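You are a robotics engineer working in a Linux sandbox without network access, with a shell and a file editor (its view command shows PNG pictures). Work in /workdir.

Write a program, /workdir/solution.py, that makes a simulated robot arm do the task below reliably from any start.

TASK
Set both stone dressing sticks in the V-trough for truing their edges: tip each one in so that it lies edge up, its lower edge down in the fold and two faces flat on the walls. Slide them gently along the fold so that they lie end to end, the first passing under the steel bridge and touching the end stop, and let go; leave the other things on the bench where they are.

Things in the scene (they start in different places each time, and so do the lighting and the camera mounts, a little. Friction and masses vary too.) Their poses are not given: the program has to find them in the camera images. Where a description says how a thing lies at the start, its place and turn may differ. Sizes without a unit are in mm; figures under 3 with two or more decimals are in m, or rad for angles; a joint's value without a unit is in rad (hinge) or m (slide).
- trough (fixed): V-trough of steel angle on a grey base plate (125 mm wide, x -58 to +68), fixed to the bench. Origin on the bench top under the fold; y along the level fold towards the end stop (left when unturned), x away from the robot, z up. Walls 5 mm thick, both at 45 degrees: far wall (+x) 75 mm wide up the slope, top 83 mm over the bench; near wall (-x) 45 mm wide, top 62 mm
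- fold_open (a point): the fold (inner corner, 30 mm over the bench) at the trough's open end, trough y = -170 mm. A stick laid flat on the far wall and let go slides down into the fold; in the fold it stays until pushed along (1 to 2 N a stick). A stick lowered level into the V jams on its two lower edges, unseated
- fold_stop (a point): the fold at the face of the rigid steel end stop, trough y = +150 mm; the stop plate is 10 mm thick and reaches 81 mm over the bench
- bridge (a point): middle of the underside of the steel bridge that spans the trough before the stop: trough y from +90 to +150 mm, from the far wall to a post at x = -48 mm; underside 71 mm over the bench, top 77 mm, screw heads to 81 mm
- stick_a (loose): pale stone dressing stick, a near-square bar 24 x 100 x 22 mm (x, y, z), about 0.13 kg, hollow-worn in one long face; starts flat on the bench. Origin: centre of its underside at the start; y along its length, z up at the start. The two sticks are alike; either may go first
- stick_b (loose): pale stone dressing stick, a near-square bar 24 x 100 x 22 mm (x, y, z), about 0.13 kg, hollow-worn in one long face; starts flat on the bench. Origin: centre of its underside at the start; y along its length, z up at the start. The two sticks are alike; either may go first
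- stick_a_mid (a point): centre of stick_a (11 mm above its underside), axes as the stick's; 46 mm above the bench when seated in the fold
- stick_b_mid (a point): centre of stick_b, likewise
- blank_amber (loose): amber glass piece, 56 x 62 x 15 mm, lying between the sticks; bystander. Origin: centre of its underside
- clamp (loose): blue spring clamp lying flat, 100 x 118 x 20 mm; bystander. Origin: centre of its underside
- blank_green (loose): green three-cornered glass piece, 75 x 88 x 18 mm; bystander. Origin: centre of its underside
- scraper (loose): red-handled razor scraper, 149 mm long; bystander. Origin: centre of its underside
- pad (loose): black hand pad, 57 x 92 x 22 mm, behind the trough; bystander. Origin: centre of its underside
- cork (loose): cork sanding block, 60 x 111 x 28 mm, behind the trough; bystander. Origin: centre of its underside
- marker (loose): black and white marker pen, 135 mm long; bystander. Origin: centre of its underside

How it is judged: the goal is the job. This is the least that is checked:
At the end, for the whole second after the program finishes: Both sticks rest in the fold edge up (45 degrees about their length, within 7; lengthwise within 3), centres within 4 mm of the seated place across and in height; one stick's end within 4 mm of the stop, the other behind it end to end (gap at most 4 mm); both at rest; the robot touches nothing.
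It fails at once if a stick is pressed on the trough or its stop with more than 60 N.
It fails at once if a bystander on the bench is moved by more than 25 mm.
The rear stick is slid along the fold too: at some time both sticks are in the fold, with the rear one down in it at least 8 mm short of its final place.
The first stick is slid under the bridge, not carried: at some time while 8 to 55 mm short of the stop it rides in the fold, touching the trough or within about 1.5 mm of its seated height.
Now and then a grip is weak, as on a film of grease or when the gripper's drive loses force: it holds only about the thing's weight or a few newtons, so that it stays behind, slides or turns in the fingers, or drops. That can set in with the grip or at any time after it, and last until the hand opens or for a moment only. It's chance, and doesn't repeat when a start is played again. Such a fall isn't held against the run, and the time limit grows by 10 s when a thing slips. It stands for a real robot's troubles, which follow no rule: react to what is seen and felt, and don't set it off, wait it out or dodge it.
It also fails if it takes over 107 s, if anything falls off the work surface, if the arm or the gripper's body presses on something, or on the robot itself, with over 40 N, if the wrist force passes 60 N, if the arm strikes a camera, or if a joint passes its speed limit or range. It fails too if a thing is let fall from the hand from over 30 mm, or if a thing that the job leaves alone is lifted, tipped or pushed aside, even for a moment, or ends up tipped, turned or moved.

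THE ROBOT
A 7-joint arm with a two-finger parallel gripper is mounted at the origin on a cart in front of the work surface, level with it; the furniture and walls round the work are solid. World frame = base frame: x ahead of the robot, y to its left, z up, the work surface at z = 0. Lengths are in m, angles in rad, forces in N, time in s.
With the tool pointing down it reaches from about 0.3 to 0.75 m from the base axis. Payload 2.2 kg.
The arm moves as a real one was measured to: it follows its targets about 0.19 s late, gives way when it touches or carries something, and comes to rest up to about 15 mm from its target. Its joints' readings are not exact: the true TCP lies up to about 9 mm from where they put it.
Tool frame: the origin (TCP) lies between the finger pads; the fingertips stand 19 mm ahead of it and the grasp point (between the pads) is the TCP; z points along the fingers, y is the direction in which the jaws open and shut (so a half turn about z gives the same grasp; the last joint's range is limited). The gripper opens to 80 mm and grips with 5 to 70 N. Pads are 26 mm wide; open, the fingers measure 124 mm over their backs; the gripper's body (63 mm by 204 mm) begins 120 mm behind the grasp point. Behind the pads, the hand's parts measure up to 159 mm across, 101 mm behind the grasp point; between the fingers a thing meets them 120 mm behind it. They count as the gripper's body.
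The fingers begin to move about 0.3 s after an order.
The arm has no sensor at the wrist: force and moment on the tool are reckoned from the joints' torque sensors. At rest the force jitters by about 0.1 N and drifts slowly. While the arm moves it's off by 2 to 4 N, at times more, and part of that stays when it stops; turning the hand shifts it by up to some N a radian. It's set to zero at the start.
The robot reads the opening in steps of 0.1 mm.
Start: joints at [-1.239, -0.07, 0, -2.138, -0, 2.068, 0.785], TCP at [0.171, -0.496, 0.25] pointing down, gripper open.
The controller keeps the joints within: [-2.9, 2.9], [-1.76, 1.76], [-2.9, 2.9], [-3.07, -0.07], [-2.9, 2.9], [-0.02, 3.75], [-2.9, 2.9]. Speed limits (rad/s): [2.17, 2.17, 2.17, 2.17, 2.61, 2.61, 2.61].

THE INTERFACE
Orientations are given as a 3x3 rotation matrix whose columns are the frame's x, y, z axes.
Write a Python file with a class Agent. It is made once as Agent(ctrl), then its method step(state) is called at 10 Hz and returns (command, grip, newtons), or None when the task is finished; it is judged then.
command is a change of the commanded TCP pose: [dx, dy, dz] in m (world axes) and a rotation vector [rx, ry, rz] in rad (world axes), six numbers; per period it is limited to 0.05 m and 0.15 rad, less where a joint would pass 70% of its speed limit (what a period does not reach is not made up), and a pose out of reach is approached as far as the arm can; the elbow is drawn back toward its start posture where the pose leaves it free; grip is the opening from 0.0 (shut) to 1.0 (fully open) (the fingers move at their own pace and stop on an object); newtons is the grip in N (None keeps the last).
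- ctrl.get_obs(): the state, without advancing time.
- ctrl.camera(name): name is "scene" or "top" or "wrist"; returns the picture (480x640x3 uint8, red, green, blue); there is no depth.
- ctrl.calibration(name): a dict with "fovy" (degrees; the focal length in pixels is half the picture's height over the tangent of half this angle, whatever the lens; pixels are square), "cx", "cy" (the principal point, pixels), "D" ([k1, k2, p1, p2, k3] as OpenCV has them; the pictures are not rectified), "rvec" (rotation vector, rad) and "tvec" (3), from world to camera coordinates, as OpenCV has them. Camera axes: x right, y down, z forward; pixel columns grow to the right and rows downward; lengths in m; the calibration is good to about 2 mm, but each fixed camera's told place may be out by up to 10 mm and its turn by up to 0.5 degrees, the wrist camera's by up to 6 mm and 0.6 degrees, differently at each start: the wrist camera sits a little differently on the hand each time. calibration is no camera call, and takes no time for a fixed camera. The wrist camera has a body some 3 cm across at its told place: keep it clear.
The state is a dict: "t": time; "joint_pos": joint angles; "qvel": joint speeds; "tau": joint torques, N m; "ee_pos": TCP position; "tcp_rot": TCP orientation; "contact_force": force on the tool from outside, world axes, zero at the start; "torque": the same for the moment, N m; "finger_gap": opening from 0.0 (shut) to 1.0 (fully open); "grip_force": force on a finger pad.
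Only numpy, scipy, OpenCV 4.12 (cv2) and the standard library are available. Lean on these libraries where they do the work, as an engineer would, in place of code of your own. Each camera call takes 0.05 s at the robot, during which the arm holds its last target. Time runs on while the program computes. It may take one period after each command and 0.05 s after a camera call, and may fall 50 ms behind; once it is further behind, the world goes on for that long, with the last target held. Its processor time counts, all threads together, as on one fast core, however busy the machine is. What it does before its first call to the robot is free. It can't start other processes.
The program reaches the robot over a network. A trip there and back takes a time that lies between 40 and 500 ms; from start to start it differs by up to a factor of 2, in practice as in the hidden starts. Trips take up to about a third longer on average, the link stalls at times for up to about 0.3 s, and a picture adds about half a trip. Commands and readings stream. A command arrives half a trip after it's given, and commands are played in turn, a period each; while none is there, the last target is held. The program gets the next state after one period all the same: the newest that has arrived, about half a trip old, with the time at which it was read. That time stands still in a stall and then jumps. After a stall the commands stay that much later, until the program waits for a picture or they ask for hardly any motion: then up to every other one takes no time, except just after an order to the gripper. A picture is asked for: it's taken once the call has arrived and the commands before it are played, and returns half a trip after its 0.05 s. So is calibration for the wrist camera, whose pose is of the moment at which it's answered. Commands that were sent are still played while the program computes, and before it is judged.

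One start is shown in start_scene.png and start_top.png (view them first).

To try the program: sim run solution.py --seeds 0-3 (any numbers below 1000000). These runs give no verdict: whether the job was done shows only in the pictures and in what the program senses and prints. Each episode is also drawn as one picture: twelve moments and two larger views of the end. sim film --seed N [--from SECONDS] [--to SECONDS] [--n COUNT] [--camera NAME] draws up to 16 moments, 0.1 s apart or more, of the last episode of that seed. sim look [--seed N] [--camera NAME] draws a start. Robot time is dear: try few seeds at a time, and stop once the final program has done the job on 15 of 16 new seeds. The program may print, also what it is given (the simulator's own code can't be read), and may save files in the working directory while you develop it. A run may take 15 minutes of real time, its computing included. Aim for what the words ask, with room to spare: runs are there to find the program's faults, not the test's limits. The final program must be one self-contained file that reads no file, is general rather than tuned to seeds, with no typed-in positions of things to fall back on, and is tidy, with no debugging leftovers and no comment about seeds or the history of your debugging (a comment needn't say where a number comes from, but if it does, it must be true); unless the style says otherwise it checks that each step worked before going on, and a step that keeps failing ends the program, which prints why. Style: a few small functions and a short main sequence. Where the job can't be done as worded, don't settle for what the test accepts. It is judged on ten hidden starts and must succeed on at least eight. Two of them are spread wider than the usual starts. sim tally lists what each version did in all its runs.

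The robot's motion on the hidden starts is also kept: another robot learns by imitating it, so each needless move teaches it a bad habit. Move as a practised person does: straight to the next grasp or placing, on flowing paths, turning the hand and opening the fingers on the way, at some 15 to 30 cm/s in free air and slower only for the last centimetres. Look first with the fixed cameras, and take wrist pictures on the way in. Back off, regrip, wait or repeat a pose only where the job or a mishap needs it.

View /workdir/start_scene.png

View /workdir/start_top.png

```bash
cd /workdir; ls -la; sim --help; sim run --help; sim look --help; sim film --help; nproc; python3 -c "import cv2,scipy,numpy;print(cv2.__version__,scipy.__version__,numpy.__version__)"
```

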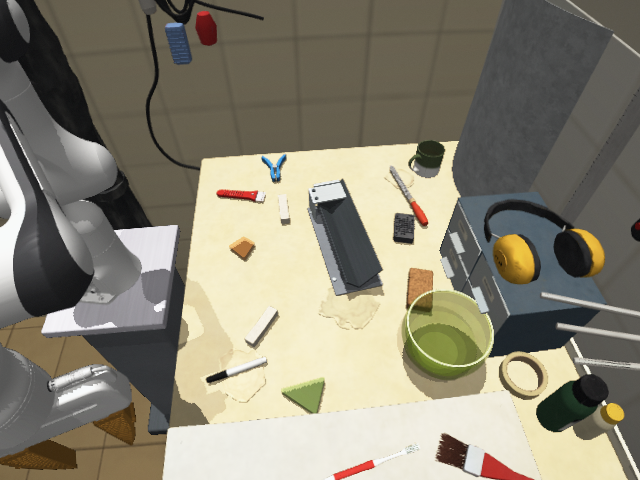

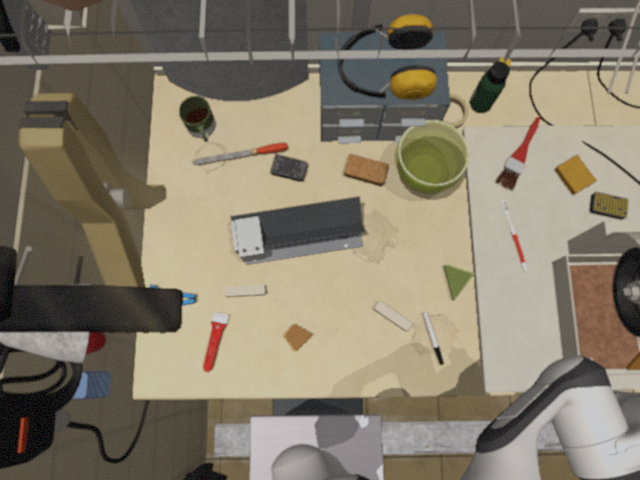

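```text
total 880
drwxr-xr-x  3 agent agent   4096 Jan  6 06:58 .
drwxr-xr-x 23 root  root    4096 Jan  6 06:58 ..
drwxr-xr-x  2 agent agent   4096 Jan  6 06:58 pics
-rw-r--r--  1 agent agent 381975 Jan  1  1970 start_scene.png
-rw-r--r--  1 agent agent 502136 Jan  1  1970 start_top.png
usage: sim [-h] {run,look,film,tally} ...

positional arguments:
  {run,look,film,tally}

options:
  -h, --help            show this help message and exit
usage: sim run [-h] [--seeds SEEDS] [--film] program

positional arguments:
  program

options:
  -h, --help     show this help message and exit
  --seeds SEEDS
  --film
usage: sim look [-h] [--seed SEED] [--camera CAMERA]

options:
  -h, --help       show this help message and exit
  --seed SEED
  --camera CAMERA
usage: sim film [-h] [--seed SEED] [--from START] [--to STOP] [--n N]
                [--camera CAMERA]

options:
  -h, --help       show this help message and exit
  --seed SEED
  --from START
  --to STOP
  --n N
  --camera CAMERA
4
4.12.0 1.16.1 2.3.5
```

```bash
cd /workdir; mkdir -p d; cat > grab.py <<'E'
import numpy as np, cv2, pickle, time, os
class Agent:
    def __init__(s, ctrl): s.c=ctrl
    def step(s, st):
        d={'st':st}
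        for n in ('scene','top','wrist'):
            d[n]=s.c.camera(n); d[n+'_c']=s.c.calibration(n); print(n,d[n+'_c'], s.c.get_obs()['t'])
        print(st)
        k=len([f for f in os.listdir('/workdir/d') if f.startswith('s')])
        pickle.dump(d,open('/workdir/d/s%d_%d.pkl'%(k,os.getpid()),'wb'))
        return None
E
time sim run grab.py --seeds 0-1; ls d pics; time sim look --seed 2 --camera top
```

```text
seed 0: ran (3.23 s)
  peaks (forces smoothed over 0.04 s; joint_speed as a share of its limit): {'wrist_N': 0.04, 'joint_speed': 0.0}
  printed:
    scene {'fovy': 61.409288564283, 'cx': 319.1849537352123, 'cy': 234.5297249666326, 'D': array([-0.06591493,  0.        ,  0.        ,  0.        ,  0.        ]), 'rvec': array([ 2.45644224, -0.1308297 ,  0.01532662]), 'tvec': array([-0.52959002,  0.07995712,  1.04862408])} 0.3583
    top {'fovy': 48.726300634808354, 'cx': 317.75795029027455, 'cy': 245.608154720005, 'D': array([-0.02774592,  0.        ,  0.        ,  0.        ,  0.        ]), 'rvec': array([ 2.10204533, -2.11681769,  0.22756822]), 'tvec': array([0.01047992, 0.56584728, 1.26685432])} 0.8917
    wrist {'fovy': 53.473365292967465, 'cx': 322.11755237100385, 'cy': 241.54940040948986, 'D': array([-0.12250129,  0.        ,  0.        ,  0.        ,  0.        ]), 'rvec': array([-0.50756058,  3.03667879,  0.37830121]), 'tvec': array([0.01741172, 0.47721169, 0.54907812])} 1.7167
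    {'t': 0.0, 'joint_pos': array([-1.23900167e+00, -7.01785640e-02,  2.89162001e-06, -2.13916903e+00,
            1.27571998e-08,  2.06790596e+00,  7.85002702e-01]), 'qvel': array([-9.99934231e-04,  5.87595081e-05, -9.09976690e-04,  3.14667851e-05,
            3.54688870e-04,  1.08772691e-03,  5.40667724e-05]), 'tau': array([-1.03446678e-02, -2.78601052e+01, -5.44516679e-02,  2.27833543e+01,
            5.68092086e-01,  2.40923012e+00,  8.62071970e-02]), 'ee_pos': array([ 0.17087371, -0.49595527,  0.2495932 ]), 'tcp_rot': array([[ 3.25740302e-01, -9.45459217e-01, -3.53451179e-04],
           [-9.45458661e-01, -3.25740494e-01,  1.02529220e-03],
           [-1.08450533e-03,  1.94486514e-07, -9.99999412e-01]]), 'contact_force': array([0., 0., 0.]), 'torque': array([-0.00172107, -0.00111325, -0.00258876]), 'grip_force': 0.0, 'finger_gap': 1.0003478260869565}
seed 1: ran (3.04 s)
  peaks (forces smoothed over 0.04 s; joint_speed as a share of its limit): {'wrist_N': 0.04, 'joint_speed': 0.0}
  printed:
    scene {'fovy': 61.409288564283, 'cx': 319.1849537352123, 'cy': 234.5297249666326, 'D': array([-0.06591493,  0.        ,  0.        ,  0.        ,  0.        ]), 'rvec': array([ 2.45727214, -0.13444988,  0.04764022]), 'tvec': array([-0.57099624,  0.09268928,  1.02108648])} 0.325
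    top {'fovy': 48.726300634808354, 'cx': 317.75795029027455, 'cy': 245.608154720005, 'D': array([-0.02774592,  0.        ,  0.        ,  0.        ,  0.        ]), 'rvec': array([ 2.10305342, -2.14293687,  0.20407858]), 'tvec': array([0.00484937, 0.52869033, 1.27354771])} 0.8167
    wrist {'fovy': 53.473365292967465, 'cx': 322.11755237100385, 'cy': 241.54940040948986, 'D': array([-0.12250129,  0.        ,  0.        ,  0.        ,  0.        ]), 'rvec': array([-0.50756041,  3.03667898,  0.37830079]), 'tvec': array([0.01741458, 0.47721132, 0.54908132])} 1.6
    {'t': 0.0, 'joint_pos': array([-1.23899990e+00, -7.01769418e-02,  4.23084204e-07, -2.13917079e+00,
            5.12783445e-07,  2.06791064e+00,  7.84999203e-01]), 'qvel': array([-0.00086222,  0.0004085 ,  0.00088675,  0.00084617,  0.0004729 ,
            0.00037289,  0.00032387]), 'tau': array([-8.89491092e-03, -2.78493176e+01, -4.92656906e-02,  2.27961957e+01,
            5.77701515e-01,  2.41337330e+00,  8.60382927e-02]), 'ee_pos': array([ 0.17087365, -0.49595585,  0.24959195]), 'tcp_rot': array([[ 3.25742731e-01, -9.45458380e-01, -3.52448518e-04],
           [-9.45457826e-01, -3.25742921e-01,  1.02426494e-03],
           [-1.08320748e-03, -4.21649302e-07, -9.99999413e-01]]), 'contact_force': array([0., 0., 0.]), 'torque': array([ 0.00255461, -0.00584484,  0.00172925]), 'grip_force': 0.0, 'finger_gap': 1.0003478260869565}
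2 run
d:
s0_867.pkl
s1_865.pkl

pics:
picture: /workdir/pics/look_1.png

real	0m6.470s
user	0m0.022s
sys	0m0.007s

real	0m2.137s
user	0m0.023s
sys	0m0.005s
```

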